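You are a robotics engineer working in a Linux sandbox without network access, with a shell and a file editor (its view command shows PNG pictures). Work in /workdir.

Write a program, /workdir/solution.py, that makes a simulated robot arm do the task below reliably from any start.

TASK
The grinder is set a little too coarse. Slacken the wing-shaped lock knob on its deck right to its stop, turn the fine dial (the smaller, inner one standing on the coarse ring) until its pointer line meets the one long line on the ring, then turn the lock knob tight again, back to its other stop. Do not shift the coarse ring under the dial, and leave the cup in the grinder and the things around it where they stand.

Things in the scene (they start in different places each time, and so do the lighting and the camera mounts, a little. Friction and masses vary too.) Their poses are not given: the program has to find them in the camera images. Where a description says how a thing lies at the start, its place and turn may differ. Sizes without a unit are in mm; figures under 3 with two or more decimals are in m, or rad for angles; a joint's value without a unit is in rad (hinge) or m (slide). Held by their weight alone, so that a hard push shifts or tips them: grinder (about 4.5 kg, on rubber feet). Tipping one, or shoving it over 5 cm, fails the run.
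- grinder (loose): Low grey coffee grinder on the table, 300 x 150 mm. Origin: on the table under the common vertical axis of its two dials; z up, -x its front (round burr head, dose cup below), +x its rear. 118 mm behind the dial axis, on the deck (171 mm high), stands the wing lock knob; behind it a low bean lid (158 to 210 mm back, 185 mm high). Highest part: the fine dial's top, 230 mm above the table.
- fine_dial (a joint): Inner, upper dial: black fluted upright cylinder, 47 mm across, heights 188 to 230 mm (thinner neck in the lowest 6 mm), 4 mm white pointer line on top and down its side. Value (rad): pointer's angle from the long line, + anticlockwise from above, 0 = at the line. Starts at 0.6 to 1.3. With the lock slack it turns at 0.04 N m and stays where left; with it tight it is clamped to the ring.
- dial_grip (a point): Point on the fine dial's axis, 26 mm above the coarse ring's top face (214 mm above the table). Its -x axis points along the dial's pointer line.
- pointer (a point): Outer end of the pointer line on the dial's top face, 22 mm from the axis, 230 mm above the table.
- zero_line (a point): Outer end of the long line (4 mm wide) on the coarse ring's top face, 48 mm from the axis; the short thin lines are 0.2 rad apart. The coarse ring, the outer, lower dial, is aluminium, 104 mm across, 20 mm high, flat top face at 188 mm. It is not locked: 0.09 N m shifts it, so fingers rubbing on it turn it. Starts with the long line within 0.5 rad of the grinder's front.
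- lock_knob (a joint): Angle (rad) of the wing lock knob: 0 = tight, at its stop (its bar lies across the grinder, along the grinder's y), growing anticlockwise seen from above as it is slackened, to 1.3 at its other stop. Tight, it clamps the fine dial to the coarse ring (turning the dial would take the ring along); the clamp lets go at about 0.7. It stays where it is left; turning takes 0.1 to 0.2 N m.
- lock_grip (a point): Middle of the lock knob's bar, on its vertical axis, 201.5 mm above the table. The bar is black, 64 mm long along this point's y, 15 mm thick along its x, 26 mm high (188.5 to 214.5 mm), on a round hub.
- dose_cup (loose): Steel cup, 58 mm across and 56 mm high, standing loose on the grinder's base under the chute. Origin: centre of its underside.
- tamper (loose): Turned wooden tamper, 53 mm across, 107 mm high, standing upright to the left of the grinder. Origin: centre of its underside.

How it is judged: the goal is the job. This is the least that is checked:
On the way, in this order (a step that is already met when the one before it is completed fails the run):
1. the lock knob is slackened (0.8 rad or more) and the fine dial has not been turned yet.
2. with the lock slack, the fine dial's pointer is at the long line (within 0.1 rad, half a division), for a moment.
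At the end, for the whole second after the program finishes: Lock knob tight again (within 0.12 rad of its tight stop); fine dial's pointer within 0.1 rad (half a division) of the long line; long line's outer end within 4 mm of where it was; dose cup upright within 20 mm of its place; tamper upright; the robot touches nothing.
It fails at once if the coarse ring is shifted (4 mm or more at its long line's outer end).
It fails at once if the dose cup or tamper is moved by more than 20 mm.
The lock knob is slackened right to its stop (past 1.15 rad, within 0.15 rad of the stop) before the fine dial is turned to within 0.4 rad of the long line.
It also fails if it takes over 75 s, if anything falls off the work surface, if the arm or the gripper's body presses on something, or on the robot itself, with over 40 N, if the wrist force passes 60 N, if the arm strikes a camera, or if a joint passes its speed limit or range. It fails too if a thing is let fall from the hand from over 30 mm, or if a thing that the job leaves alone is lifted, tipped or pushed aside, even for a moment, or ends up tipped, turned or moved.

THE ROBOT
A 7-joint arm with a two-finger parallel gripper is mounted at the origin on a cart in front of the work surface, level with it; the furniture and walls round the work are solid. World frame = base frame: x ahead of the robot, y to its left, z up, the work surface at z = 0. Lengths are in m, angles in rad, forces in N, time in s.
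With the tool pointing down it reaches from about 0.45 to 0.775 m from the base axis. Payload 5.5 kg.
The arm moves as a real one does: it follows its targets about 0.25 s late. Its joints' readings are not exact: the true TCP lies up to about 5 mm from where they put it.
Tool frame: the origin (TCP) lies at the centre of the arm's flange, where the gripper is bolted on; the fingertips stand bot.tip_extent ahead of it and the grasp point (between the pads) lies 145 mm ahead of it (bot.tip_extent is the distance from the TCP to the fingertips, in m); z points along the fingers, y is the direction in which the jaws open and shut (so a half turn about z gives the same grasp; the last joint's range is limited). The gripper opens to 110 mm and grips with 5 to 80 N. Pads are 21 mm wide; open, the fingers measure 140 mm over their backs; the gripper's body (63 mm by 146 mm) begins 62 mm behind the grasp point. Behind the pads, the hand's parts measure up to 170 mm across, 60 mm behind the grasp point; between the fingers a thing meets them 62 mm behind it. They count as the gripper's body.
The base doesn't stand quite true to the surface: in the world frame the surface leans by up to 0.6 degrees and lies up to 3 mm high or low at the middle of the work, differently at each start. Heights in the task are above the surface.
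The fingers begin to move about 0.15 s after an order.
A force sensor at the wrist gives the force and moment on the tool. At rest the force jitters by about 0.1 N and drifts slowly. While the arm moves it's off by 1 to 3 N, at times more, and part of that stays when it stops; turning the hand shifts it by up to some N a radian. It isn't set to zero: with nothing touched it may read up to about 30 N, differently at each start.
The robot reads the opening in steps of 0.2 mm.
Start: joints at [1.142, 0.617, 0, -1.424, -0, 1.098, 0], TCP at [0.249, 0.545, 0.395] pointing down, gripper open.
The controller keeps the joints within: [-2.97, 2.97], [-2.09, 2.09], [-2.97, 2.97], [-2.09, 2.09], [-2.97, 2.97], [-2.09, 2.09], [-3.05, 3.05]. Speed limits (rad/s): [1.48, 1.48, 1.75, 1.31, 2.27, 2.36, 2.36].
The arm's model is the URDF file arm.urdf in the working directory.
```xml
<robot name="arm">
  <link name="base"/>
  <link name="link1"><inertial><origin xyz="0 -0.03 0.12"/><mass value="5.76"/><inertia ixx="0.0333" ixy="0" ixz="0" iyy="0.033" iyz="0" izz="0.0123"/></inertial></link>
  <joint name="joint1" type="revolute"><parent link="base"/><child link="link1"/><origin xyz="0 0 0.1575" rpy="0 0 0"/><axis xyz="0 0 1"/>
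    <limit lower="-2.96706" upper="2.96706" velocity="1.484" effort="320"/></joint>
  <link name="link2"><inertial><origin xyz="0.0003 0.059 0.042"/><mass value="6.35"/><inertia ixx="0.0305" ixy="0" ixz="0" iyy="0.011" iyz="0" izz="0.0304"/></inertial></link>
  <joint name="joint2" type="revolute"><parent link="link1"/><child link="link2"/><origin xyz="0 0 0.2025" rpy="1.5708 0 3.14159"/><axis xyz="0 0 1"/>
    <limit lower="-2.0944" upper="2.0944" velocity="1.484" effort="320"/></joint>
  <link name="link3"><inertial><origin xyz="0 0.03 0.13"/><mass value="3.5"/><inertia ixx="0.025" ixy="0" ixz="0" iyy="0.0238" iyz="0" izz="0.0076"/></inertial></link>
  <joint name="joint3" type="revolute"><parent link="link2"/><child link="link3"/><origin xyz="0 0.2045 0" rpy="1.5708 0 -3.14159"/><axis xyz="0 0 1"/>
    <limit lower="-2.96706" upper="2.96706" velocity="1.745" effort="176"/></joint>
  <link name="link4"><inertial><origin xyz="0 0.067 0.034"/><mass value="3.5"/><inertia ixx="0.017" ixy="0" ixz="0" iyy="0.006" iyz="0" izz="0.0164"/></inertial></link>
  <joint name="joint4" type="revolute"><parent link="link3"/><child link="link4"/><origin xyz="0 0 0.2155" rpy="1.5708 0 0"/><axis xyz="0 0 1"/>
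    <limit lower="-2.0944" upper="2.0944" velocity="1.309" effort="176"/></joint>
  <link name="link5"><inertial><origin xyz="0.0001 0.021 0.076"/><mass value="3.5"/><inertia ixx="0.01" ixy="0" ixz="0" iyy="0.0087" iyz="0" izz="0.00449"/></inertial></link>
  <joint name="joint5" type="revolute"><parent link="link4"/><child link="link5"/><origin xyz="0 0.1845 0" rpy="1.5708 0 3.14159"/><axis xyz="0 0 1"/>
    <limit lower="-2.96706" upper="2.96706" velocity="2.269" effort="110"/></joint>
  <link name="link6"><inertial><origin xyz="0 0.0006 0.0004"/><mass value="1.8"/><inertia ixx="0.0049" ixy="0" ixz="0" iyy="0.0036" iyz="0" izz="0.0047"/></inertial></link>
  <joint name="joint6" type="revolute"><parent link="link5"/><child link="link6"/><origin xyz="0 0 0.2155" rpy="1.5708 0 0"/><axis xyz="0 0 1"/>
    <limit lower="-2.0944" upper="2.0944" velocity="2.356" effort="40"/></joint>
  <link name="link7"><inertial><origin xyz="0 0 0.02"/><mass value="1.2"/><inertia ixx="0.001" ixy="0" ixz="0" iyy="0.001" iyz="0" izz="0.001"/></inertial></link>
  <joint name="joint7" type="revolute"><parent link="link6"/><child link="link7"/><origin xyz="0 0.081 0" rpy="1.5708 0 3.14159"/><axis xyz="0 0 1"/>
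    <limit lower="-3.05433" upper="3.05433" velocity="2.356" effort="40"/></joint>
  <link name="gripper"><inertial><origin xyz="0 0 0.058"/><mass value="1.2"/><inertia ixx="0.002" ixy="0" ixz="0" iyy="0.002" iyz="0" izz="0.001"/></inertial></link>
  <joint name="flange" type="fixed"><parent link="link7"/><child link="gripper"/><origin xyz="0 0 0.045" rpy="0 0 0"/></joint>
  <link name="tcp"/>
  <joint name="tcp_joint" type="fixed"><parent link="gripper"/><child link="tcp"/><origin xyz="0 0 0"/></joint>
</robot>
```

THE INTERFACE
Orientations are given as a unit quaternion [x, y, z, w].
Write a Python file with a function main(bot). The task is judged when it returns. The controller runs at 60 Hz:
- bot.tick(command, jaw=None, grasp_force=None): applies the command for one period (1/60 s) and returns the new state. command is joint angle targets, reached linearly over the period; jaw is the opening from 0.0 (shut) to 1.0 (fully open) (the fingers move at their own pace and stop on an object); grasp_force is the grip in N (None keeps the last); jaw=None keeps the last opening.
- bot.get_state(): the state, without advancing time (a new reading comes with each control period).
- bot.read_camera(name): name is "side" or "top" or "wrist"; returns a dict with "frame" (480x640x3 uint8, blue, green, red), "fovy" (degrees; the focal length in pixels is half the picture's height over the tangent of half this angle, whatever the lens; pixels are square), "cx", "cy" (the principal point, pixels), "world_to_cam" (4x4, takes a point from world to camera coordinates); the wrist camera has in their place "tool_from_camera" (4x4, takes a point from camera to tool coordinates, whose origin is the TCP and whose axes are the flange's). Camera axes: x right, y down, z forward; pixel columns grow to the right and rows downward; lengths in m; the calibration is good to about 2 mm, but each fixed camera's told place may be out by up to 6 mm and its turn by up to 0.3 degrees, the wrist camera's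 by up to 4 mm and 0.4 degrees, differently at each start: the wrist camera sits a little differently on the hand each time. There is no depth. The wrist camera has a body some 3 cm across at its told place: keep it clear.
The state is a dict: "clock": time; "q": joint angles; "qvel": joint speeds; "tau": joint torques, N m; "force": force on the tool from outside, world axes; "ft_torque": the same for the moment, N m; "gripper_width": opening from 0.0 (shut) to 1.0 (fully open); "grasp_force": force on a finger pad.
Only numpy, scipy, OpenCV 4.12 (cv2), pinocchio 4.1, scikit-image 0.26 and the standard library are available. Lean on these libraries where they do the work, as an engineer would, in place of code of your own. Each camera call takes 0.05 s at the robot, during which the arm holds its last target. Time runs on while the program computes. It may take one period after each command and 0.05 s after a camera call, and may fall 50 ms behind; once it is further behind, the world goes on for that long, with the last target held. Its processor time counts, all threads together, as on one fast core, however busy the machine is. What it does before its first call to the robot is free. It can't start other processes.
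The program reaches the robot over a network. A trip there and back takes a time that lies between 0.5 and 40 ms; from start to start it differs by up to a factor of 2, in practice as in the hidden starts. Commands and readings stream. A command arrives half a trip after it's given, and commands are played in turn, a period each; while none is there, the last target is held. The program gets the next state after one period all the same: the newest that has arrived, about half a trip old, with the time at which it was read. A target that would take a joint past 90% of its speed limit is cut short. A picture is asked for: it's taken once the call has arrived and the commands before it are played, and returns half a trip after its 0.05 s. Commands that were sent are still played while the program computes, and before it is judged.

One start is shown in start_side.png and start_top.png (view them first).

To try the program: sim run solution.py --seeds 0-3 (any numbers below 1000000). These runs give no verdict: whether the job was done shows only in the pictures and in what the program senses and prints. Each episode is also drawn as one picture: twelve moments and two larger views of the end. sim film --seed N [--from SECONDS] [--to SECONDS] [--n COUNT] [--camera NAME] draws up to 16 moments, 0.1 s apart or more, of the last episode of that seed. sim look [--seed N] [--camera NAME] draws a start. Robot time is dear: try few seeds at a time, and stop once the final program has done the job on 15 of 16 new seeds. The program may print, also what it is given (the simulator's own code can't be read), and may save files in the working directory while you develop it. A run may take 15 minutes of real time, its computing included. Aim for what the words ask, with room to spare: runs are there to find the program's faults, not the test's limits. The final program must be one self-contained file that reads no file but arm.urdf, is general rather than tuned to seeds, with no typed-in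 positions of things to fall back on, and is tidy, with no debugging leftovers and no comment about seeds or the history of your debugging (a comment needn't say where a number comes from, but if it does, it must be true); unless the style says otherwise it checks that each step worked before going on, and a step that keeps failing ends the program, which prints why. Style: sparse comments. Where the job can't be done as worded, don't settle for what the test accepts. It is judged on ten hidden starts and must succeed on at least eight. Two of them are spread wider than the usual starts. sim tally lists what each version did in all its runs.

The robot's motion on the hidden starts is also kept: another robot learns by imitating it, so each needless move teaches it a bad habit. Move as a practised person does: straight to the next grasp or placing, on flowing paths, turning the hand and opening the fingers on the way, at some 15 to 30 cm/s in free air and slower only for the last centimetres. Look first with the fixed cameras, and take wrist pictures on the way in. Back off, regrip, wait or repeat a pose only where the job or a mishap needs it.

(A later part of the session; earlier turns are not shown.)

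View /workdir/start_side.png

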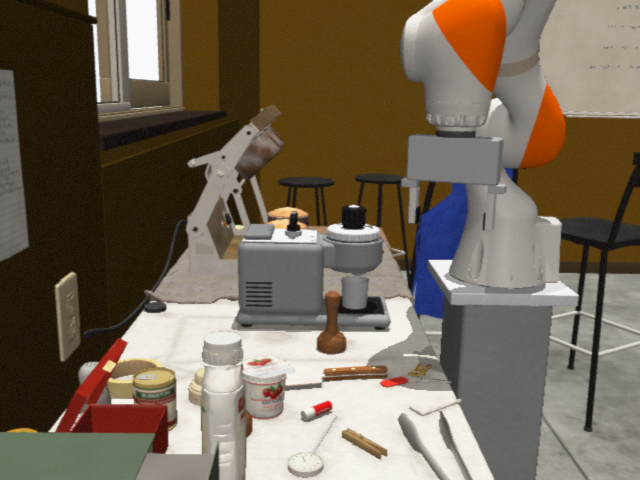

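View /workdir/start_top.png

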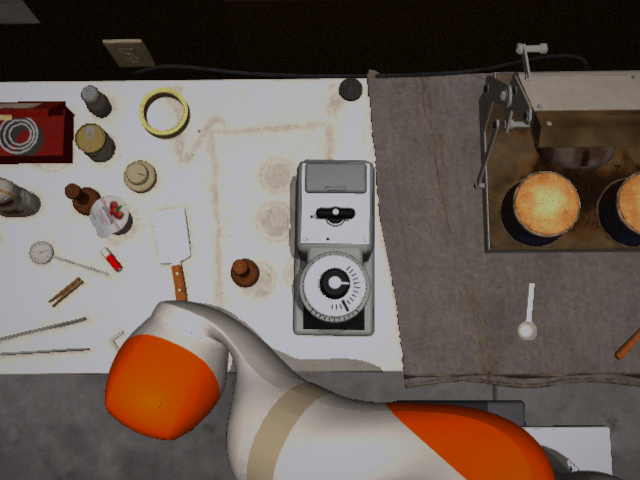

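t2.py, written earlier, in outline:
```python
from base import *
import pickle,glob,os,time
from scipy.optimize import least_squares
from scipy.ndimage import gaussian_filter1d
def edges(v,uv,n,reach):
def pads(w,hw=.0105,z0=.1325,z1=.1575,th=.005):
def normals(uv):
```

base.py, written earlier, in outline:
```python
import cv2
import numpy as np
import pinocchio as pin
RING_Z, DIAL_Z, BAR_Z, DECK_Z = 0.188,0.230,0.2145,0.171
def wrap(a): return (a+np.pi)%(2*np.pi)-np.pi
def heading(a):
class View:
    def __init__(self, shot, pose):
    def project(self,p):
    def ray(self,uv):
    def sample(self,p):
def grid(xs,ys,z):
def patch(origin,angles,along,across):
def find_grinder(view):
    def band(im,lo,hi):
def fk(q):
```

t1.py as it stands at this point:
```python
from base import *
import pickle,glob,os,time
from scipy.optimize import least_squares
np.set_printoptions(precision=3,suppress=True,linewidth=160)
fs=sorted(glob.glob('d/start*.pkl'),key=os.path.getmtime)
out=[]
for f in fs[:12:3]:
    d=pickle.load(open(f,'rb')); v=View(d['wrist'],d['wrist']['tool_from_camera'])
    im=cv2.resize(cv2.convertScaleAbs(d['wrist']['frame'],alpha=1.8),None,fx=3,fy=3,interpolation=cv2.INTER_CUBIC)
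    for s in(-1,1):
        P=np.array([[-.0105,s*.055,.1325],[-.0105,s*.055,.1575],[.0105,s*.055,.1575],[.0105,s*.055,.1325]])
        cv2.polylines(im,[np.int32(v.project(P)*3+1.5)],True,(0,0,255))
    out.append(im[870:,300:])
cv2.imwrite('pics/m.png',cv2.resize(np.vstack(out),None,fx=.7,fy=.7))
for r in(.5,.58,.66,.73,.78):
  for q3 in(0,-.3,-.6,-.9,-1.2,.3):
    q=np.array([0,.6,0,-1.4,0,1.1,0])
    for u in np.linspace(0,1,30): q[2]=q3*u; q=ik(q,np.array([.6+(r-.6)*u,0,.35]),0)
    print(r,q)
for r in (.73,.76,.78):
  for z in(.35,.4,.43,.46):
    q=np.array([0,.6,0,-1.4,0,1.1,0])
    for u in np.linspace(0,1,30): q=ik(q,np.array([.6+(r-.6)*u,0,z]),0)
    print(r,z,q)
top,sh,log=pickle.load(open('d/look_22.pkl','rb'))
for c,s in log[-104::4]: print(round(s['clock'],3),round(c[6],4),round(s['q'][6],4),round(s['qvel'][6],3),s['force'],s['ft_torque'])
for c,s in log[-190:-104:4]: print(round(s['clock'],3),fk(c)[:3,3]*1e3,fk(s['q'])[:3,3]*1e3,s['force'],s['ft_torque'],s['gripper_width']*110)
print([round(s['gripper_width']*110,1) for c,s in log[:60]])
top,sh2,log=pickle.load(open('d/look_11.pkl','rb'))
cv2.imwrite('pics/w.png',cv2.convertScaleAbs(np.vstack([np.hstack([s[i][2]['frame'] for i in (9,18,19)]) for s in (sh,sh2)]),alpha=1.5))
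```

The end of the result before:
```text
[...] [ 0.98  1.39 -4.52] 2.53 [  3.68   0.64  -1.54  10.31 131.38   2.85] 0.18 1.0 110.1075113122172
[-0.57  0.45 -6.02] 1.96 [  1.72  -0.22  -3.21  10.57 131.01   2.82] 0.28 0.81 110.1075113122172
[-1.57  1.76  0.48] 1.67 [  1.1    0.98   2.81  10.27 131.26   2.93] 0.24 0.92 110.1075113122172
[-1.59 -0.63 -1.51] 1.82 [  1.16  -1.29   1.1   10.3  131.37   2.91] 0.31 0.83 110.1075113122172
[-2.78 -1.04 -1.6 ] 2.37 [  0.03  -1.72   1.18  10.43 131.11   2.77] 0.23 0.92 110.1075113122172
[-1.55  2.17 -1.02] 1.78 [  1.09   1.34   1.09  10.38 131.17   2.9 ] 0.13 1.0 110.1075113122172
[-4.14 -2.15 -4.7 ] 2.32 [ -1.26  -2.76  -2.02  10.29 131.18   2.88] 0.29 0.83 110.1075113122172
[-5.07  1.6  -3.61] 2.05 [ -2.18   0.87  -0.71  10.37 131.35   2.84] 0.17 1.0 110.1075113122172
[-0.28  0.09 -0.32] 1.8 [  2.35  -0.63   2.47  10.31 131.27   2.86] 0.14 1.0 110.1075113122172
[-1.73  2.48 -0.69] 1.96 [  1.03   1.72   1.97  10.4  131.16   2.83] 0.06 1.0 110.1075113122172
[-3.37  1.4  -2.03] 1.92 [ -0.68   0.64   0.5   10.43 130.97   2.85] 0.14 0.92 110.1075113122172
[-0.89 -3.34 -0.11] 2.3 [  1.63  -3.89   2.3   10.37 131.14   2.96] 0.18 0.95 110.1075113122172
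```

```bash
cd /workdir; cat > t3.py <<'E'
from t2 import *
def band(im,step,lo,hi):
    n=int(hi/step); r=np.hypot(*np.mgrid[-n:n+1,-n:n+1])*step
    k=((r>=lo)&(r<=hi)).astype(np.float32); return cv2.filter2D(im,-1,k/k.sum())
def cap(v,g,R):
    st=.0005; o=np.arange(-.015-R,.015+R,st); P=grid(g[0]+o,g[1]+o,g[2]); im=np.log(v.sample(P)+15)
    sc=band(im,st,0,.85*R)-band(im,st,1.1*R,1.4*R); c=P.reshape(-1,3)[sc.argmax()]
    h=heading(np.arange(48)*np.pi/24)
    x,r=fit(v,lambda x:np.r_[x[:2],g[2]]+x[2]*h[::-1],np.r_[c[:2],R],(6,3))
    return np.r_[x[:2],g[2]],x[2],sc.max(),(abs(r)<1).mean()
for f in sorted(glob.glob('d/look*')):
    top,sh,log=pickle.load(open(f,'rb'))
    dial,yaw=find_grinder(View(top,np.linalg.inv(top['world_to_cam'])))[:2]; knob=dial+.118*heading(yaw); knob[2]=BAR_Z
    c=sh[0][2]; T=c['tool_from_camera'].copy()
    x,r=fit(View(c,T),lambda x:pads(.11,.0104,.1312,.1575,.0029)-x,np.zeros(3),(20,8,3)); T[:3,3]+=x
    print(f,x*1e3,dial*1e3,knob*1e3)
    rays={0:[],1:[]}
    for i,(n,a,c,b) in list(enumerate(sh))[7:]:
        for tau in ([.05] if n=='rest' else [.05,0]):
            v=View(c,fk(b['q']+(a['q']-b['q'])*tau/(b['clock']-a['clock']))@T)
            t=time.time();o=[cap(v,dial,.011),cap(v,knob,.0055)];t=time.time()-t
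            print(i,n,tau,*[np.r_[p[:2]*1e3,R*1e3,s,k] for p,R,s,k in o],round(t,3))
            for j in(0,1):
                if n=='rest' and o[j][3]>.95 and o[j][2]>.4 and (j==0 and i!=15 or j==1 and i<16): rays[j].append((v.eye,v.ray(v.project(o[j][0]))))
    P=[]
    for j in(0,1):
        A=[np.eye(3)-np.outer(d,d) for e,d in rays[j]]; p=np.linalg.solve(sum(A),sum(a@e for a,(e,d) in zip(A,rays[j]))); P.append(p)
        print(p*1e3,np.array([np.linalg.norm(a@(p-e))*1e3 for a,(e,d) in zip(A,rays[j])]))
    print(np.linalg.norm((P[0]-P[1])[:2]),P[0][2]-P[1][2])
E
python t3.py
```

```text
d/look_11.pkl [-0.42 -2.93  0.65] [460. 304. 230.] [577.31 316.77 214.5 ]
7 mv 0.05 [469.12 293.99  10.52   0.99   0.94] [586.69 306.75   5.4    0.93   0.92] 0.02
7 mv 0 [474.99 289.59  10.51   0.79   0.94] [592.36 303.36   5.4    0.77   0.92] 0.019
8 mv 0.05 [469.45 293.89  10.49   1.06   0.94] [586.85 306.7    5.35   0.81   1.  ] 0.018
8 mv 0 [471.71 292.04  10.49   1.06   0.94] [589.03 305.24   5.35   0.81   1.  ] 0.017
9 rest 0.05 [469.26 294.1   10.48   1.03   0.94] [586.6  307.01   5.46   0.61   1.  ] 0.018
10 mv 0.05 [469.63 294.61  10.43   1.03   0.94] [597.89 311.77   4.92   0.51   0.38] 0.022
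10 mv 0 [471.28 296.63  10.23   1.03   0.94] [597.18 301.52   4.25   0.56   0.5 ] 0.02
11 mv 0.05 [469.06 294.1   10.47   1.04   0.94] [596.97 313.37   4.9    0.59   0.42] 0.025
11 mv 0 [471.14 296.68  10.21   1.03   0.94] [599.06 301.2    6.8    0.58   0.48] 0.026
12 rest 0.05 [469.04 294.17  10.48   1.05   0.94] [598.67 299.36   5.35   0.63   0.52] 0.021
13 mv 0.05 [469.08 293.93  10.46   1.04   0.94] [599.04 299.67   6.78   0.63   0.4 ] 0.026
13 mv 0 [470.15 287.44  10.52   0.81   0.94] [599.43 298.34   5.12   0.53   0.5 ] 0.022
14 mv 0.05 [469.27 294.16  10.38   1.01   0.94] [598.47 300.15   6.85   0.57   0.58] 0.025
14 mv 0 [470.94 285.95  10.47   0.78   0.94] [598.41 298.08   4.16   0.6    0.5 ] 0.029
15 rest 0.05 [464.11 330.09  11.05   0.56   0.23] [598.13 297.83   6.1    0.56   0.56] 0.024
16 mv 0.05 [469.3  294.3   10.27   0.77   0.94] [556.59 294.87   6.63   0.85   0.42] 0.023
16 mv 0 [463.06 292.23  10.23   0.76   0.94] [579.91 307.12   5.35   0.8    0.77] 0.022
17 mv 0.05 [468.55 294.07  10.36   0.76   0.94] [586.55 307.36   5.6    0.84   0.65] 0.023
17 mv 0 [461.47 292.7   10.32   0.76   0.94] [578.97 308.09   5.67   0.84   0.65] 0.021
18 rest 0.05 [470.12 294.33  10.48   0.93   0.94] [579.62 297.16   2.91   0.67   0.44] 0.021
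19 rest 0.05 [469.88 294.35  10.52   1.07   0.94] [556.39 329.36   6.14   0.47   0.4 ] 0.031
20 rest 0.05 [469.61 293.53  10.52   0.97   0.88] [578.89 296.19   4.43   0.16   0.4 ] 0.023
Traceback (most recent call last):
ValueError: not enough values to unpack (expected 2, got 0)

During handling of the above exception, another exception occurred:

Traceback (most recent call last):
  File "/workdir/t3.py", line 27, in <module>
    A=[np.eye(3)-np.outer(d,d) for e,d in rays[j]]; p=np.linalg.solve(sum(A),sum(a@e for a,(e,d) in zip(A,rays[j]))); P.append(p)
                                                      ~~~~~~~~~~~~~~~^^^^^^^^^^^^^^^^^^^^^^^^^^^^^^^^^^^^^^^^^^^^^^^
numpy.linalg.LinAlgError: 0-dimensional array given. Array must be at least two-dimensional
```

```bash
cd /workdir; python - <<'E'
s=open('t3.py').read()
s=s.replace("sc=band(im,st,0,.85*R)-band(im,st,1.1*R,1.4*R)","n=int(1.35*R/st)+1; r=np.hypot(*np.mgrid[-n:n+1,-n:n+1])*st; sc=band(im,st,0,.85*R)-(band(im,st,1.15*R,1.9*R) if R>.008 else cv2.dilate(im,np.uint8((r>1.1*R)&(r<1.25*R))))")
s=s.replace(".015",".022").replace(">.95",">.85").replace(".0055",".0054").replace("dial,.011","dial,.0105").replace("[.05,0]","[.05]")
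open('t3.py','w').write(s)
E
python t3.py
```

```text
d/look_11.pkl [-0.42 -2.93  0.65] [460. 304. 230.] [577.31 316.77 214.5 ]
7 mv 0.05 [469.11 294.    10.52   0.99   0.94] [586.69 306.74   5.4    0.64   0.92] 0.036
8 mv 0.05 [489.55 270.12   9.55   1.43   0.44] [586.85 306.7    5.35   0.34   1.  ] 0.035
9 rest 0.05 [492.52 272.08  10.32   1.43   0.33] [586.6  307.01   5.46   0.08   1.  ] 0.017
10 mv 0.05 [492.37 271.45  10.74   1.37   0.42] [586.44 307.38   5.44   0.09   1.  ] 0.017
11 mv 0.05 [492.88 272.04  10.54   1.26   0.31] [586.35 307.06   5.47   0.04   1.  ] 0.024
12 rest 0.05 [469.04 294.17  10.48   1.03   0.94] [586.31 307.08   5.5    0.06   0.96] 0.015
13 mv 0.05 [492.24 272.35   9.89   1.18   0.44] [599.31 291.97   5.74   0.     0.5 ] 0.031
14 mv 0.05 [491.47 272.47   9.32   1.42   0.33] [595.12 330.23   7.14  -0.     0.46] 0.026
15 rest 0.05 [490.8  271.07  10.82   0.91   0.35] [596.69 310.16   5.04   0.01   0.5 ] 0.024
16 mv 0.05 [492.33 271.06  10.78   0.9    0.29] [551.42 292.5    4.46   0.01   0.46] 0.021
17 mv 0.05 [493.05 273.89  10.38   0.86   0.33] [552.22 344.08   6.16  -0.     0.42] 0.023
18 rest 0.05 [493.02 271.16  11.53   1.04   0.4 ] [554.97 342.47   7.69  -0.     0.44] 0.029
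19 rest 0.05 [493.36 273.92  10.72   1.36   0.4 ] [550.7  344.81   6.02  -0.01   0.31] 0.034
20 rest 0.05 [469.61 293.53  10.52   0.98   0.88] [550.69 292.39   5.63   0.2    0.46] 0.021
[469.21 294.09 230.4 ] [0.29 0.29]
Traceback (most recent call last):
ValueError: not enough values to unpack (expected 2, got 0)

During handling of the above exception, another exception occurred:

Traceback (most recent call last):
  File "/workdir/t3.py", line 27, in <module>
    A=[np.eye(3)-np.outer(d,d) for e,d in rays[j]]; p=np.linalg.solve(sum(A),sum(a@e for a,(e,d) in zip(A,rays[j]))); P.append(p)
                                                      ~~~~~~~~~~~~~~~^^^^^^^^^^^^^^^^^^^^^^^^^^^^^^^^^^^^^^^^^^^^^^^
numpy.linalg.LinAlgError: 0-dimensional array given. Array must be at least two-dimensional
```

```bash
cd /workdir; cat > solution.py <<'E'
"""Slacken the grinder's lock knob, turn the fine dial to the long line, tighten the knob."""
import cv2
import numpy as np
import pinocchio as pin
from scipy.ndimage import gaussian_filter1d
from scipy.optimize import least_squares

cv2.setNumThreads(1)

DT = 1 / 60
CAMERA_DELAY = 0.05
JAW_SPAN = 0.110
WRIST_LIMIT = 3.0
PAD_HALF_WIDTH, PAD_LENGTH, PAD_THICKNESS = 0.0104, 0.0263, 0.0029

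DECK_Z, RING_Z, BAR_Z, DIAL_Z = 0.171, 0.188, 0.2145, 0.230
KNOB_BACK, KNOB_TRAVEL = 0.118, 1.3
BAR_WIDTH, DIAL_WIDTH, LINE_WIDTH = 0.015, 0.047, 0.004
KNOB_CAP, DIAL_CAP = 0.0054, 0.0105  # radii of the bright centre caps

TRAVEL_Z, KNOB_TIPS_Z, DIAL_TIPS_Z = 0.270, 0.194, 0.203  # fingertip heights
KNOB_OPENING, DIAL_OPENING = 0.045, 0.085
KNOB_GRIP, DIAL_GRIP = 30.0, 15.0
SPEED, TURN_RATE = 0.30, 1.7  # peak values
STOP_TORQUE, FORCE_LIMIT = 0.38, 30.0
DIAL_TOLERANCE = 0.03


class StepFailed(Exception):
    pass


def wrap(angle):
    return (angle + np.pi) % (2 * np.pi) - np.pi


def heading(angle):
    return np.stack([np.cos(angle), np.sin(angle), np.zeros_like(angle)], -1)


def bearing(vector):
    return np.arctan2(vector[1], vector[0])


def up(height):
    return np.array([0.0, 0.0, height])


def grid(xs, ys, z):
    x, y = np.meshgrid(xs, ys, indexing="ij")
    return np.stack([x, y, np.full_like(x, z)], -1)


def spokes(origin, angles, along, across):
    """A level patch of points, turned about the origin to each of the angles."""
    u, v = (m.reshape(-1, 1) for m in np.meshgrid(along, across))
    return origin + heading(angles)[:, None] * u + heading(angles + np.pi / 2)[:, None] * v


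class View:
    """A picture and the pose of the camera that took it."""

    def __init__(self, shot, pose):
        self.grey = cv2.cvtColor(shot["frame"], cv2.COLOR_BGR2GRAY).astype(np.float32)
        self.focal = self.grey.shape[0] / 2 / np.tan(np.radians(shot["fovy"]) / 2)
        self.centre = np.array([shot["cx"], shot["cy"]])
        self.rotation, self.eye = pose[:3, :3], pose[:3, 3]

    def project(self, points):
        local = (points - self.eye) @ self.rotation
        return local[..., :2] / local[..., 2:] * self.focal + self.centre

    def pixels(self, uv):
        return cv2.remap(self.grey, uv.astype(np.float32), None, cv2.INTER_LINEAR,
                         borderMode=cv2.BORDER_REPLICATE)

    def shade(self, points):
        return np.log(self.pixels(self.project(points)) + 15)

    def edges(self, uv, normals, reach):
        """The strongest dark-to-light step along each normal."""
        steps = np.arange(-reach - 2, reach + 2.1, 0.5)
        profile = self.pixels(uv[:, None] + normals[:, None] * steps[:, None])
        slope = gaussian_filter1d(profile, 1.5, axis=1, order=1)
        near = (slope / (profile + 10))[:, 4:-4].argmax(1)[:, None] + np.arange(9)
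        weight = np.maximum(np.take_along_axis(slope, near, 1), 1e-3) ** 2
        return uv + normals * np.average(steps[near], 1, weight)[:, None]

    def fit(self, outline, params, reaches):
        """Fit curves, light on their right in the picture. Gives params and the share matched."""
        for reach in reaches:
            uv = self.project(outline(params))
            tangents = np.gradient(uv, axis=-2).reshape(-1, 2)
            normals = tangents[:, ::-1] * [-1, 1] / np.linalg.norm(tangents, axis=1)[:, None]
            found = self.edges(uv.reshape(-1, 2), normals, reach)
            result = least_squares(
                lambda p: ((self.project(outline(p)).reshape(-1, 2) - found) * normals).sum(1),
                params, loss="cauchy", f_scale=reach / 6, x_scale="jac", ftol=1e-4)
            params = result.x
        return params, np.mean(np.abs(result.fun) < 1.5)


def find_grinder(view):
    """Rough centres of the dial's and the knob's tops, from the top camera."""
    step = 0.002
    xs, ys = np.arange(0.2, 0.85, step), np.arange(-0.15, 0.8, step)
    places = grid(xs, ys, DIAL_Z)
    top, ring = view.shade(places), view.shade(grid(xs, ys, RING_Z))

    def band(image, inner, outer):
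        n = int(outer / step)
        radius = np.hypot(*np.mgrid[-n:n + 1, -n:n + 1]) * step
        kernel = np.float32((radius >= inner) & (radius <= outer))
        return cv2.filter2D(image, -1, kernel / kernel.sum())

    score = np.minimum(band(top, 0, 0.007), band(ring, 0.032, 0.048)) - band(top, 0.013, 0.021)
    peaks = (score == cv2.dilate(score, np.ones((21, 21)))) & (score > 0.7 * score.max())
    yaws = np.arange(-np.pi / 2, np.pi / 2, 0.01)
    wings = np.outer([-1, 1], np.linspace(0.010, 0.028, 7)).ravel()
    found = []
    for dial, dial_score in zip(places[peaks], score[peaks]):
        foot = dial - up(DIAL_Z)
        bar = spokes(foot + up(BAR_Z), yaws, KNOB_BACK + np.linspace(-0.007, 0.007, 7), wings)
        deck = spokes(foot + up(DECK_Z), yaws, KNOB_BACK + np.array([-0.035, 0.028]), 1.6 * wings)
        contrast = view.shade(deck).mean(1) - view.shade(bar).mean(1)
        if min(dial_score, contrast.max()) > 0.3:
            knob = foot + up(BAR_Z) + KNOB_BACK * heading(yaws[contrast.argmax()])
            found.append((dial_score + contrast.max(), dial, knob))
    if not found:
        raise StepFailed("the top camera does not show the grinder")
    return max(found, key=lambda item: item[0])[1:]


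def calibrate_mount(shot, opening, tip):
    """The wrist camera's pose on the hand, corrected by the outlines of the finger pads."""
    x, heel = PAD_HALF_WIDTH, tip - PAD_LENGTH
    sides = []
    for sign in (-1, 1):
        face, back = sign * opening / 2, sign * (opening / 2 + PAD_THICKNESS)
        corners = np.array([[-x, face, tip], [-x, back, tip], [-x, back, heel],
                            [x, back, heel], [x, face, heel], [x, face, tip]])[::sign]
        sides.append(np.linspace(corners, np.roll(corners, -1, 0), 11, axis=1)[:, 2:-2])
    pads = np.concatenate(sides)
    mount = np.array(shot["tool_from_camera"])
    told = mount[:3, 3].copy()
    place, matched = View(shot, mount).fit(lambda p: pads + told - p, told, (24, 8, 3))
    if matched < 0.55 or np.linalg.norm(place - told) > 0.009:
        raise StepFailed("the wrist camera does not show the finger pads")
    mount[:3, 3] = place
    return mount


def find_cap(view, guess, radius, name):
    """Centre of a bright disc on black, near the guess and at its height."""
    step = radius / 10
    n, margin = int(0.022 / step), 12
    offsets = np.arange(-n - margin, n + margin + 1) * step
    places = grid(guess[0] + offsets, guess[1] + offsets, guess[2])
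    shade = view.shade(places)

    def shifted(cells):
        i, j = np.rint(cells[:2]).astype(int) + margin
        return shade[i:i + 2 * n + 1, j:j + 2 * n + 1]

    circle = heading(-np.arange(48) * np.pi / 24)
    votes = sum(np.clip(shifted(8 * u) - shifted(12 * u), -0.25, 0.25) for u in circle[::2])
    start = places[margin:-margin, margin:-margin].reshape(-1, 3)[votes.argmax()]
    (x, y, size), matched = view.fit(lambda p: [p[0], p[1], guess[2]] + p[2] * circle,
                                     [start[0], start[1], radius], (600 * radius + 2, 3))
    if matched < 0.7 or abs(size / radius - 1) > 0.15:
        raise StepFailed(f"the wrist camera does not show the {name}")
    return np.array([x, y, guess[2]])


def find_axes(view, dial, knob):
    """Exact centres of both tops: their known spacing gives the depth."""
    dial = find_cap(view, dial, DIAL_CAP, "dial")
    knob = find_cap(view, knob, KNOB_CAP, "lock knob")
    scale = KNOB_BACK / np.linalg.norm((knob - dial)[:2])
    if abs(scale - 1) > 0.08:
        raise StepFailed("the dial and the knob are not seen the right distance apart")
    return view.eye + scale * (dial - view.eye), view.eye + scale * (knob - view.eye)


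def find_line(view, centre, angles, span, polarity, name):
    """Bearing of a radial line, light (polarity 1) or dark (-1), between two radii."""
    radii = np.linspace(*span, 12)
    core, left, right = (
        polarity * view.shade(spokes(centre, angles, radii, LINE_WIDTH * np.array(across))).mean(1)
        for across in ([-0.35, -0.15, 0.15, 0.35], [0.7, 0.9], [-0.7, -0.9]))
    contrast = core - np.maximum(left, right)

    def outline(p):
        axis = centre + radii[:, None] * heading(p[0])
        side = polarity * p[1] / 2 * heading(p[0] + np.pi / 2)
        return np.stack([axis + side, axis[::-1] - side])

    (angle, width), matched = view.fit(outline, [angles[contrast.argmax()], LINE_WIDTH], (5, 3))
    if contrast.max() < 0.15 or matched < 0.7 or abs(width / LINE_WIDTH - 1) > 0.3:
        raise StepFailed(f"the wrist camera does not show the {name}")
    return angle


def find_pointer(view, dial, front):
    dial = find_cap(view, dial, DIAL_CAP, "dial")
    angles = front + np.arange(-1.2, 2.4, 0.02)
    return dial, find_line(view, dial, angles, (0.0125, 0.0195), 1, "pointer")


def read_dial(view, dial, front):
    dial, pointer = find_pointer(view, dial, front)
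    angles = front + np.arange(-0.9, 0.9, 0.01)
    line = find_line(view, dial + up(RING_Z - DIAL_Z), angles, (0.034, 0.046), -1, "long line")
    return dial, pointer, line


def retry(attempt):
    for _ in range(2):
        try:
            return attempt()
        except StepFailed as failure:
            print(f"Trying again: {failure}")
    return attempt()


class Arm:
    """Moves the downward hand along a sum of smooth, overlapping strokes.

    A pose holds the fingertips' x, y, z, the turn (the bearing of the hand's camera side),
    the elbow's swing (joint 3) and the jaw opening.
    """
    FIELDS = {"xy": slice(0, 2), "z": 2, "tips": slice(0, 3), "turn": 3, "swing": 4, "jaw": 5}

    def __init__(self, bot):
        self.model = pin.buildModelFromUrdf("arm.urdf")
        self.data = self.model.createData()
        self.frame = self.model.getFrameId("tcp")
        self.bot = bot
        self.tip = bot.tip_extent
        self.state = bot.get_state()
        self.command = np.array(self.state["q"])
        turn = bearing(-self.flange(self.command)[:3, 0])
        self.goal = np.r_[self.tips(), turn, self.command[2], JAW_SPAN]
        self.strokes = []
        self.time = 0.0
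        self.grip = KNOB_GRIP
        self.wrench = np.r_[self.state["force"], self.state["ft_torque"]]
        self.tare()
        self.mount = retry(
            lambda: calibrate_mount(bot.read_camera("wrist"), self.opening(), self.tip))

    def flange(self, q):
        pin.framesForwardKinematics(self.model, self.data, q)
        return self.data.oMf[self.frame].homogeneous.copy()

    def solve(self, tips, turn, swing, rounds=3):
        x, z = -heading(turn), up(-1)
        rotation = np.column_stack([x, np.cross(z, x), z])
        q, free = self.command.copy(), [0, 1, 3, 4, 5, 6]
        q[2] = swing
        for _ in range(rounds):
            pose = self.flange(q)
            error = np.r_[tips + up(self.tip) - pose[:3, 3], pin.log3(rotation @ pose[:3, :3].T)]
            jacobian = pin.computeFrameJacobian(
                self.model, self.data, q, self.frame, pin.LOCAL_WORLD_ALIGNED)
            step = np.linalg.solve(jacobian[:, free], error)
            q[free] += step * 0.4 / max(0.4, np.abs(step).max())
        if np.linalg.norm(error) > 1e-3:
            raise StepFailed("the grinder is out of reach")
        return q

    def spare_turn(self, tips, turn, swing):
        """How much further anticlockwise the last joint can turn the hand."""
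        neutral = bearing(tips)
        return self.solve(tips, neutral, swing, 8)[6] + WRIST_LIMIT - (turn - neutral)

    def tips(self):
        return self.flange(self.state["q"])[:3, 3] - up(self.tip)

    def turn(self):
        target = self.pose()[3]
        return target + wrap(bearing(-self.flange(self.state["q"])[:3, 0]) - target)

    def opening(self):
        return self.state["gripper_width"] * JAW_SPAN

    def tare(self):
        self.zero = self.wrench.copy()

    def load(self):
        return self.wrench - self.zero

    def pose(self):
        pose = self.goal.copy()
        for start, duration, change in self.strokes:
            u = min(max((self.time - start) / duration, 0.0), 1.0)
            pose -= change * (1 - u * u * (3 - 2 * u))
        return pose

    def move(self, duration, after=0.0, **targets):
        goal = self.goal.copy()
        for field, value in targets.items():
            goal[self.FIELDS[field]] = value
        self.strokes.append((self.time + after, duration, goal - self.goal))
        self.goal = goal

    def halt(self):
        self.goal, self.strokes = self.pose(), []

    def step(self):
        self.time += DT
        self.strokes = [s for s in self.strokes if s[0] + s[1] > self.time]
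        pose = self.pose()
        self.command = self.solve(pose[:3], pose[3], pose[4])
        if np.any(np.abs(self.command) > self.model.upperPositionLimit - 0.015):
            raise StepFailed("a joint is at the end of its range")
        self.state = self.bot.tick(self.command, pose[5] / JAW_SPAN, self.grip)
        self.wrench += 0.4 * (np.r_[self.state["force"], self.state["ft_torque"]] - self.wrench)
        if np.linalg.norm(self.load()[:3]) > FORCE_LIMIT:
            raise StepFailed("the hand is pressing on something")

    def run(self, until, timeout=8.0):
        deadline = self.time + timeout
        while not until():
            if self.time > deadline:
                raise StepFailed("the arm did not complete a move")
            self.step()

    def arrive(self, distance=0.001, angle=0.02):
        self.run(lambda: np.linalg.norm(self.tips() - self.goal[:3]) < distance
                 and abs(self.turn() - self.goal[3]) < angle)

    def look(self):
        before = self.bot.get_state()
        shot = self.bot.read_camera("wrist")
        self.state = after = self.bot.get_state()
        share = CAMERA_DELAY / max(after["clock"] - before["clock"], CAMERA_DELAY)
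        return View(shot, self.flange(after["q"] + share * (before["q"] - after["q"])) @ self.mount)

    def grasp(self, width, force, name):
        self.arrive(0.004, 0.05)
        self.grip = force
        self.move(0.35, jaw=width - 0.012)
        self.run(lambda: self.opening() < width + 0.012)
        self.tare()
        deadline = self.time + 1.2
        self.run(lambda: self.time > deadline
                 or (not self.strokes and self.state["grasp_force"] > 0.7 * force))
        if self.time > deadline or abs(self.opening() - width) > 0.005:
            raise StepFailed(f"the fingers did not close on the {name}")

    def release(self, opening):
        held = self.opening()
        self.move(0.25, jaw=opening)
        self.run(lambda: self.opening() > held + 0.002 and self.state["grasp_force"] < 1)


def stroke_time(distance, peak_speed):
    return max(1.5 * abs(distance) / peak_speed, 0.4)


def knob_grip(knob):
    return knob + up(KNOB_TIPS_Z - BAR_Z)


def dial_grip(dial):
    return dial + up(DIAL_TIPS_Z - DIAL_Z)


def reach_knob(arm, dial, knob):
    """Arc down round the knob's bar, locating both axes with the wrist camera on the way."""
    tight = bearing(knob - dial) + np.pi / 2
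    # The elbow swings aside only as far as the last joint needs to reach the slack stop.
    for swing in np.arange(0.0, 1.45, 0.1):
        if arm.spare_turn(knob_grip(knob), tight + KNOB_TRAVEL, swing) > 0.14:
            break
    else:
        raise StepFailed("the wrist cannot turn the knob through its whole travel")
    duration = stroke_time(np.linalg.norm((knob - arm.tips())[:2]), SPEED)
    duration = max(duration, stroke_time(swing, 0.9), 1.6)
    arm.move(0.7, z=TRAVEL_Z)
    arm.move(duration, xy=knob[:2], turn=tight, swing=swing, jaw=KNOB_OPENING)
    arm.move(1.0, after=duration - 0.25, z=KNOB_TIPS_Z)
    arm.run(lambda: np.linalg.norm((knob - arm.tips())[:2]) < 0.015)
    seen_dial, seen_knob = retry(lambda: find_axes(arm.look(), dial, knob))
    arm.tare()
    arm.move(0.45, tips=knob_grip(seen_knob), turn=bearing(seen_knob - seen_dial) + np.pi / 2)
    return seen_dial, seen_knob


def turn_knob(arm, stop, name):
    """Grip the bar and turn it until its stop is felt. Gives the hand's turn there."""
    arm.grasp(BAR_WIDTH, KNOB_GRIP, "lock knob")
    sense = np.sign(stop - arm.turn())
    arm.move(1.3, turn=stop - sense * 0.09)
    arm.move(1.7, after=0.8, turn=stop + sense * 0.13)
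    arm.run(lambda: -sense * arm.load()[5] > STOP_TORQUE or not arm.strokes)
    reached, felt = arm.turn(), bool(arm.strokes)
    arm.halt()
    arm.move(0.15, turn=reached)
    if not felt or abs(reached - stop) > 0.09:
        raise StepFailed(f"the lock knob did not come to its {name} stop")
    print(f"Knob at its {name} stop, felt {reached - stop:+.3f} rad from where expected")
    return reached


def set_dial(arm, dial, front):
    """Slide the open fingers from the knob to the dial and turn the pointer to the long line."""
    turn = front + min(0.3, arm.spare_turn(dial_grip(dial), front, arm.goal[4]))
    arm.move(0.85, tips=dial_grip(dial), turn=turn)
    arm.arrive(0.02, 0.2)
    centre, pointer, line = retry(lambda: read_dial(arm.look(), dial, front))
    print(f"Pointer starts {pointer - line:+.3f} rad from the long line")
    arm.move(0.2, tips=dial_grip(centre))
    arm.grasp(DIAL_WIDTH, DIAL_GRIP, "dial")
    for _ in range(4):
        arm.move(stroke_time(pointer - line, 1.4), turn=arm.goal[3] + line - pointer)
        arm.arrive(angle=0.01)
        _, pointer = retry(lambda: find_pointer(arm.look(), centre, front))
        print(f"Pointer now {pointer - line:+.3f} rad from the long line")
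        if abs(pointer - line) < DIAL_TOLERANCE:
            return line
    raise StepFailed("the dial does not follow the fingers to the long line")


def return_to_knob(arm, knob, slack):
    # The fingers can pass the dial only once the jaws are nearly square to the way out.
    angle = slack - arm.turn()
    duration = stroke_time(angle, TURN_RATE)
    wait = max(duration - 0.55, 0.0)
    arm.move(duration, turn=slack)
    arm.move(0.85, after=wait, tips=knob_grip(knob))
    arm.move(0.3, after=wait + 0.7, jaw=KNOB_OPENING)


def adjust_grinder(bot):
    def top_view():
        shot = bot.read_camera("top")
        return View(shot, np.linalg.inv(shot["world_to_cam"]))

    arm = Arm(bot)
    dial, knob = reach_knob(arm, *retry(lambda: find_grinder(top_view())))
    tight = bearing(knob - dial) + np.pi / 2
    front = tight + np.pi / 2

    turn_knob(arm, tight + KNOB_TRAVEL, "slack")
    arm.release(DIAL_OPENING)
    line = set_dial(arm, dial, front)
    arm.release(DIAL_OPENING)
    return_to_knob(arm, knob, tight + KNOB_TRAVEL)
    turn_knob(arm, tight, "tight")
    arm.release(KNOB_OPENING)

    arm.move(0.6, z=TRAVEL_Z)
    arm.arrive(0.005)
    _, pointer = retry(lambda: find_pointer(arm.look(), dial, front))
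    if abs(pointer - line) > 0.1:
        raise StepFailed(f"the pointer ended {pointer - line:+.3f} rad from the long line")
    print(f"Done: locked with the pointer {pointer - line:+.3f} rad from the long line")


def main(bot):
    try:
        adjust_grinder(bot)
    except StepFailed as failure:
        print(f"Stopped: {failure}")
E
cat > t4.py <<'E'
from solution import *
from base import fk
import pickle,glob,time,os
np.set_printoptions(precision=2,suppress=True,linewidth=160)
for f in sorted(glob.glob('d/start*.pkl'),key=os.path.getmtime):
    d=pickle.load(open(f,'rb'));t=time.time();m=calibrate_mount(d['wrist'],.11,.1575);t1=time.time()
    print((m-d['wrist']['tool_from_camera'])[:3,3]*1e3,np.ravel(find_grinder(View(d['top'],np.linalg.inv(d['top']['world_to_cam']))))*1e3,round(t1-t,3),round(time.time()-t1,3))
def tr(f):
    try: return f()
    except StepFailed as e: return None
for f in sorted(glob.glob('d/look*')):
    top,sh,log=pickle.load(open(f,'rb'))
    dial,knob=find_grinder(View(top,np.linalg.inv(top['world_to_cam'])))
    T=calibrate_mount(sh[0][2],.11,.1575); rays={0:[],1:[]}; d1=dial
    for i,(n,a,c,b) in list(enumerate(sh))[7:]:
        v=View(c,fk(b['q']+(a['q']-b['q'])*.05/(b['clock']-a['clock']))@T)
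        t=time.time();r=tr(lambda:find_axes(v,dial,knob));t=time.time()-t
        if i==8:d1=r[0]
        fr=bearing(knob-dial)+np.pi
        p=tr(lambda:find_pointer(v,d1,fr)); l=tr(lambda:read_dial(v,d1,fr))
        print(i,n,r and np.ravel(r)*1e3,p and (p[0]*1e3,round(float(p[1]),3)),l and round(l[2],3),round(t,3))
        if p: d=p[0]-v.eye; rays[0].append((v.eye,d/np.linalg.norm(d)))
        k=tr(lambda:find_cap(v,knob,KNOB_CAP,''))
        if k is not None: d=k-v.eye; rays[1].append((v.eye,d/np.linalg.norm(d)))
    for j in(0,1):
        A=[np.eye(3)-np.outer(d,d) for e,d in rays[j]]; p=np.linalg.solve(sum(A),sum(a@e for a,(e,d) in zip(A,rays[j])))
        print(p*1e3,np.array([np.linalg.norm(a@(p-e))*1e3 for a,(e,d) in zip(A,rays[j])]))
E
python t4.py
```

```text
[-0.96  1.02  0.94] [510.   266.   230.   626.48 247.11 214.5 ] 0.036 0.088
[-0.43 -2.93  0.63] [460.   304.   230.   577.3  316.86 214.5 ] 0.02 0.096
[-2.08  0.26 -0.2 ] [512.   176.   230.   627.18 201.66 214.5 ] 0.015 0.088
[ 1.25 -0.17  1.54] [384.   304.   230.   488.16 359.45 214.5 ] 0.028 0.094
[ 3.64  0.66 -1.8 ] [498.   234.   230.   610.76 268.78 214.5 ] 0.013 0.075
[ 1.8  -0.19 -3.18] [400.   266.   230.   518.   265.91 214.5 ] 0.024 0.079
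[1.04 0.96 2.81] [466.   296.   230.   580.35 325.1  214.5 ] 0.015 0.095
[ 1.06 -1.3   1.  ] [474.   332.   230.   590.08 310.78 214.5 ] 0.017 0.114
[-0.1  -1.7   1.08] [356.   306.   230.   470.64 333.96 214.5 ] 0.023 0.08
[1.09 1.34 1.11] [504.   358.   230.   620.69 375.54 214.5 ] 0.02 0.098
[-1.33 -2.77 -2.03] [432.   312.   230.   550.   313.09 214.5 ] 0.025 0.069
[-2.26  0.89 -0.92] [416.   228.   230.   533.85 222.01 214.5 ] 0.021 0.083
[ 2.29 -0.6   2.3 ] [528.   212.   230.   644.51 230.71 214.5 ] 0.012 0.058
[0.97 1.74 1.91] [444.   342.   230.   542.1  407.57 214.5 ] 0.015 0.084
[-0.71  0.65  0.63] [482.   338.   230.   578.77 405.52 214.5 ] 0.015 0.072
[ 1.67 -3.9   2.43] [432.   396.   230.   549.79 402.98 214.5 ] 0.016 0.053
7 mv [469.25 294.29 230.46 586.56 307.01 215.  ] (array([469.12, 294.  , 230.  ]), 3.764) 2.885 0.01
8 mv [469.52 294.   230.18 586.83 306.78 214.69] (array([469.52, 294.01, 230.18]), 3.768) 2.888 0.01
9 rest [469.3  294.15 230.09 586.59 307.05 214.59] (array([469.34, 294.2 , 230.18]), 3.768) 2.887 0.009
10 mv [469.29 294.18 229.19 586.59 307.01 213.63] (array([469.72, 294.71, 230.18]), 3.768) 2.889 0.009
11 mv [469.07 294.1  229.99 586.36 307.05 214.49] (array([469.16, 294.23, 230.18]), 3.768) 2.887 0.009
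12 rest [469.03 294.16 229.99 586.33 307.08 214.48] (array([469.15, 294.29, 230.18]), 3.766) 2.888 0.009
13 mv [469.1  293.97 230.04 586.37 307.09 214.54] None None 0.009
14 mv [469.25 294.15 229.94 586.54 307.13 214.43] (array([469.31, 294.25, 230.18]), 3.768) 2.888 0.01
15 rest None None None 0.005
16 mv [469.3  294.33 230.22 586.59 307.27 214.74] (array([469.3 , 294.32, 230.18]), 3.767) None 0.009
17 mv None (array([468.49, 294.08, 230.18]), 3.77) 2.89 0.01
18 rest None (array([470.02, 294.32, 230.18]), 3.765) 2.888 0.009
19 rest None (array([469.74, 294.33, 230.18]), 3.765) 2.89 0.011
20 rest None (array([469.51, 293.64, 230.18]), 3.764) 2.885 0.015
[469.33 294.25 230.31] [0.12 0.29 0.06 0.57 0.12 0.18 0.06 0.09 0.87 0.53 0.23 0.47]
[586.4  307.26 214.98] [0.25 0.46 0.12 0.31 0.14 0.19 0.16 0.11 0.05 0.02]
7 mv [512.28 175.66 229.26 628.69 194.92 213.7 ] (array([512.45, 176.17, 230.  ]), 4.868) None 0.021
8 mv [512.08 175.86 228.77 628.47 195.33 213.17] (array([512.09, 175.87, 228.77]), 4.864) None 0.036
9 rest [512.1  175.83 228.59 628.47 195.38 212.98] (array([512.17, 175.92, 228.77]), 4.865) None 0.014
10 mv [512.09 175.85 228.01 628.47 195.36 212.35] (array([512.4 , 176.26, 228.77]), 4.865) None 0.011
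11 mv [511.79 175.84 228.22 628.18 195.22 212.55] (array([512.04, 176.19, 228.77]), 4.866) None 0.012
12 rest [511.7  175.88 228.46 628.12 195.13 212.79] (array([511.87, 176.09, 228.77]), 4.864) None 0.012
13 mv [511.84 175.32 228.91 628.12 195.42 213.3 ] (array([511.81, 175.25, 228.77]), 4.875) None 0.013
14 mv [511.85 175.32 229.23 628.05 195.84 213.65] (array([511.75, 175.13, 228.77]), 4.869) None 0.011
15 rest None None None 0.008
16 mv [510.88 175.12 229.24 627.05 195.83 213.67] (array([510.85, 175.11, 228.77]), 4.864) None 0.01
17 mv [510.62 174.47 230.95 626.77 195.26 215.54] (array([511.13, 174.76, 228.77]), 4.854) 3.782 0.013
18 rest None (array([511.83, 174.65, 228.77]), 4.856) 3.78 0.011
19 rest None (array([511.6 , 174.52, 228.77]), 4.85) 3.78 0.013
20 rest None (array([511.54, 174.25, 228.77]), 4.849) 3.771 0.014
[511.65 175.02 227.91] [0.42 0.34 0.42 0.74 0.56 0.51 0.29 0.23 0.86 0.33 0.57 0.52 1.04]
[628.02 195.74 213.85] [0.81 0.31 0.29 0.28 0.12 0.16 0.1  0.15 0.38 0.94 0.21]
```

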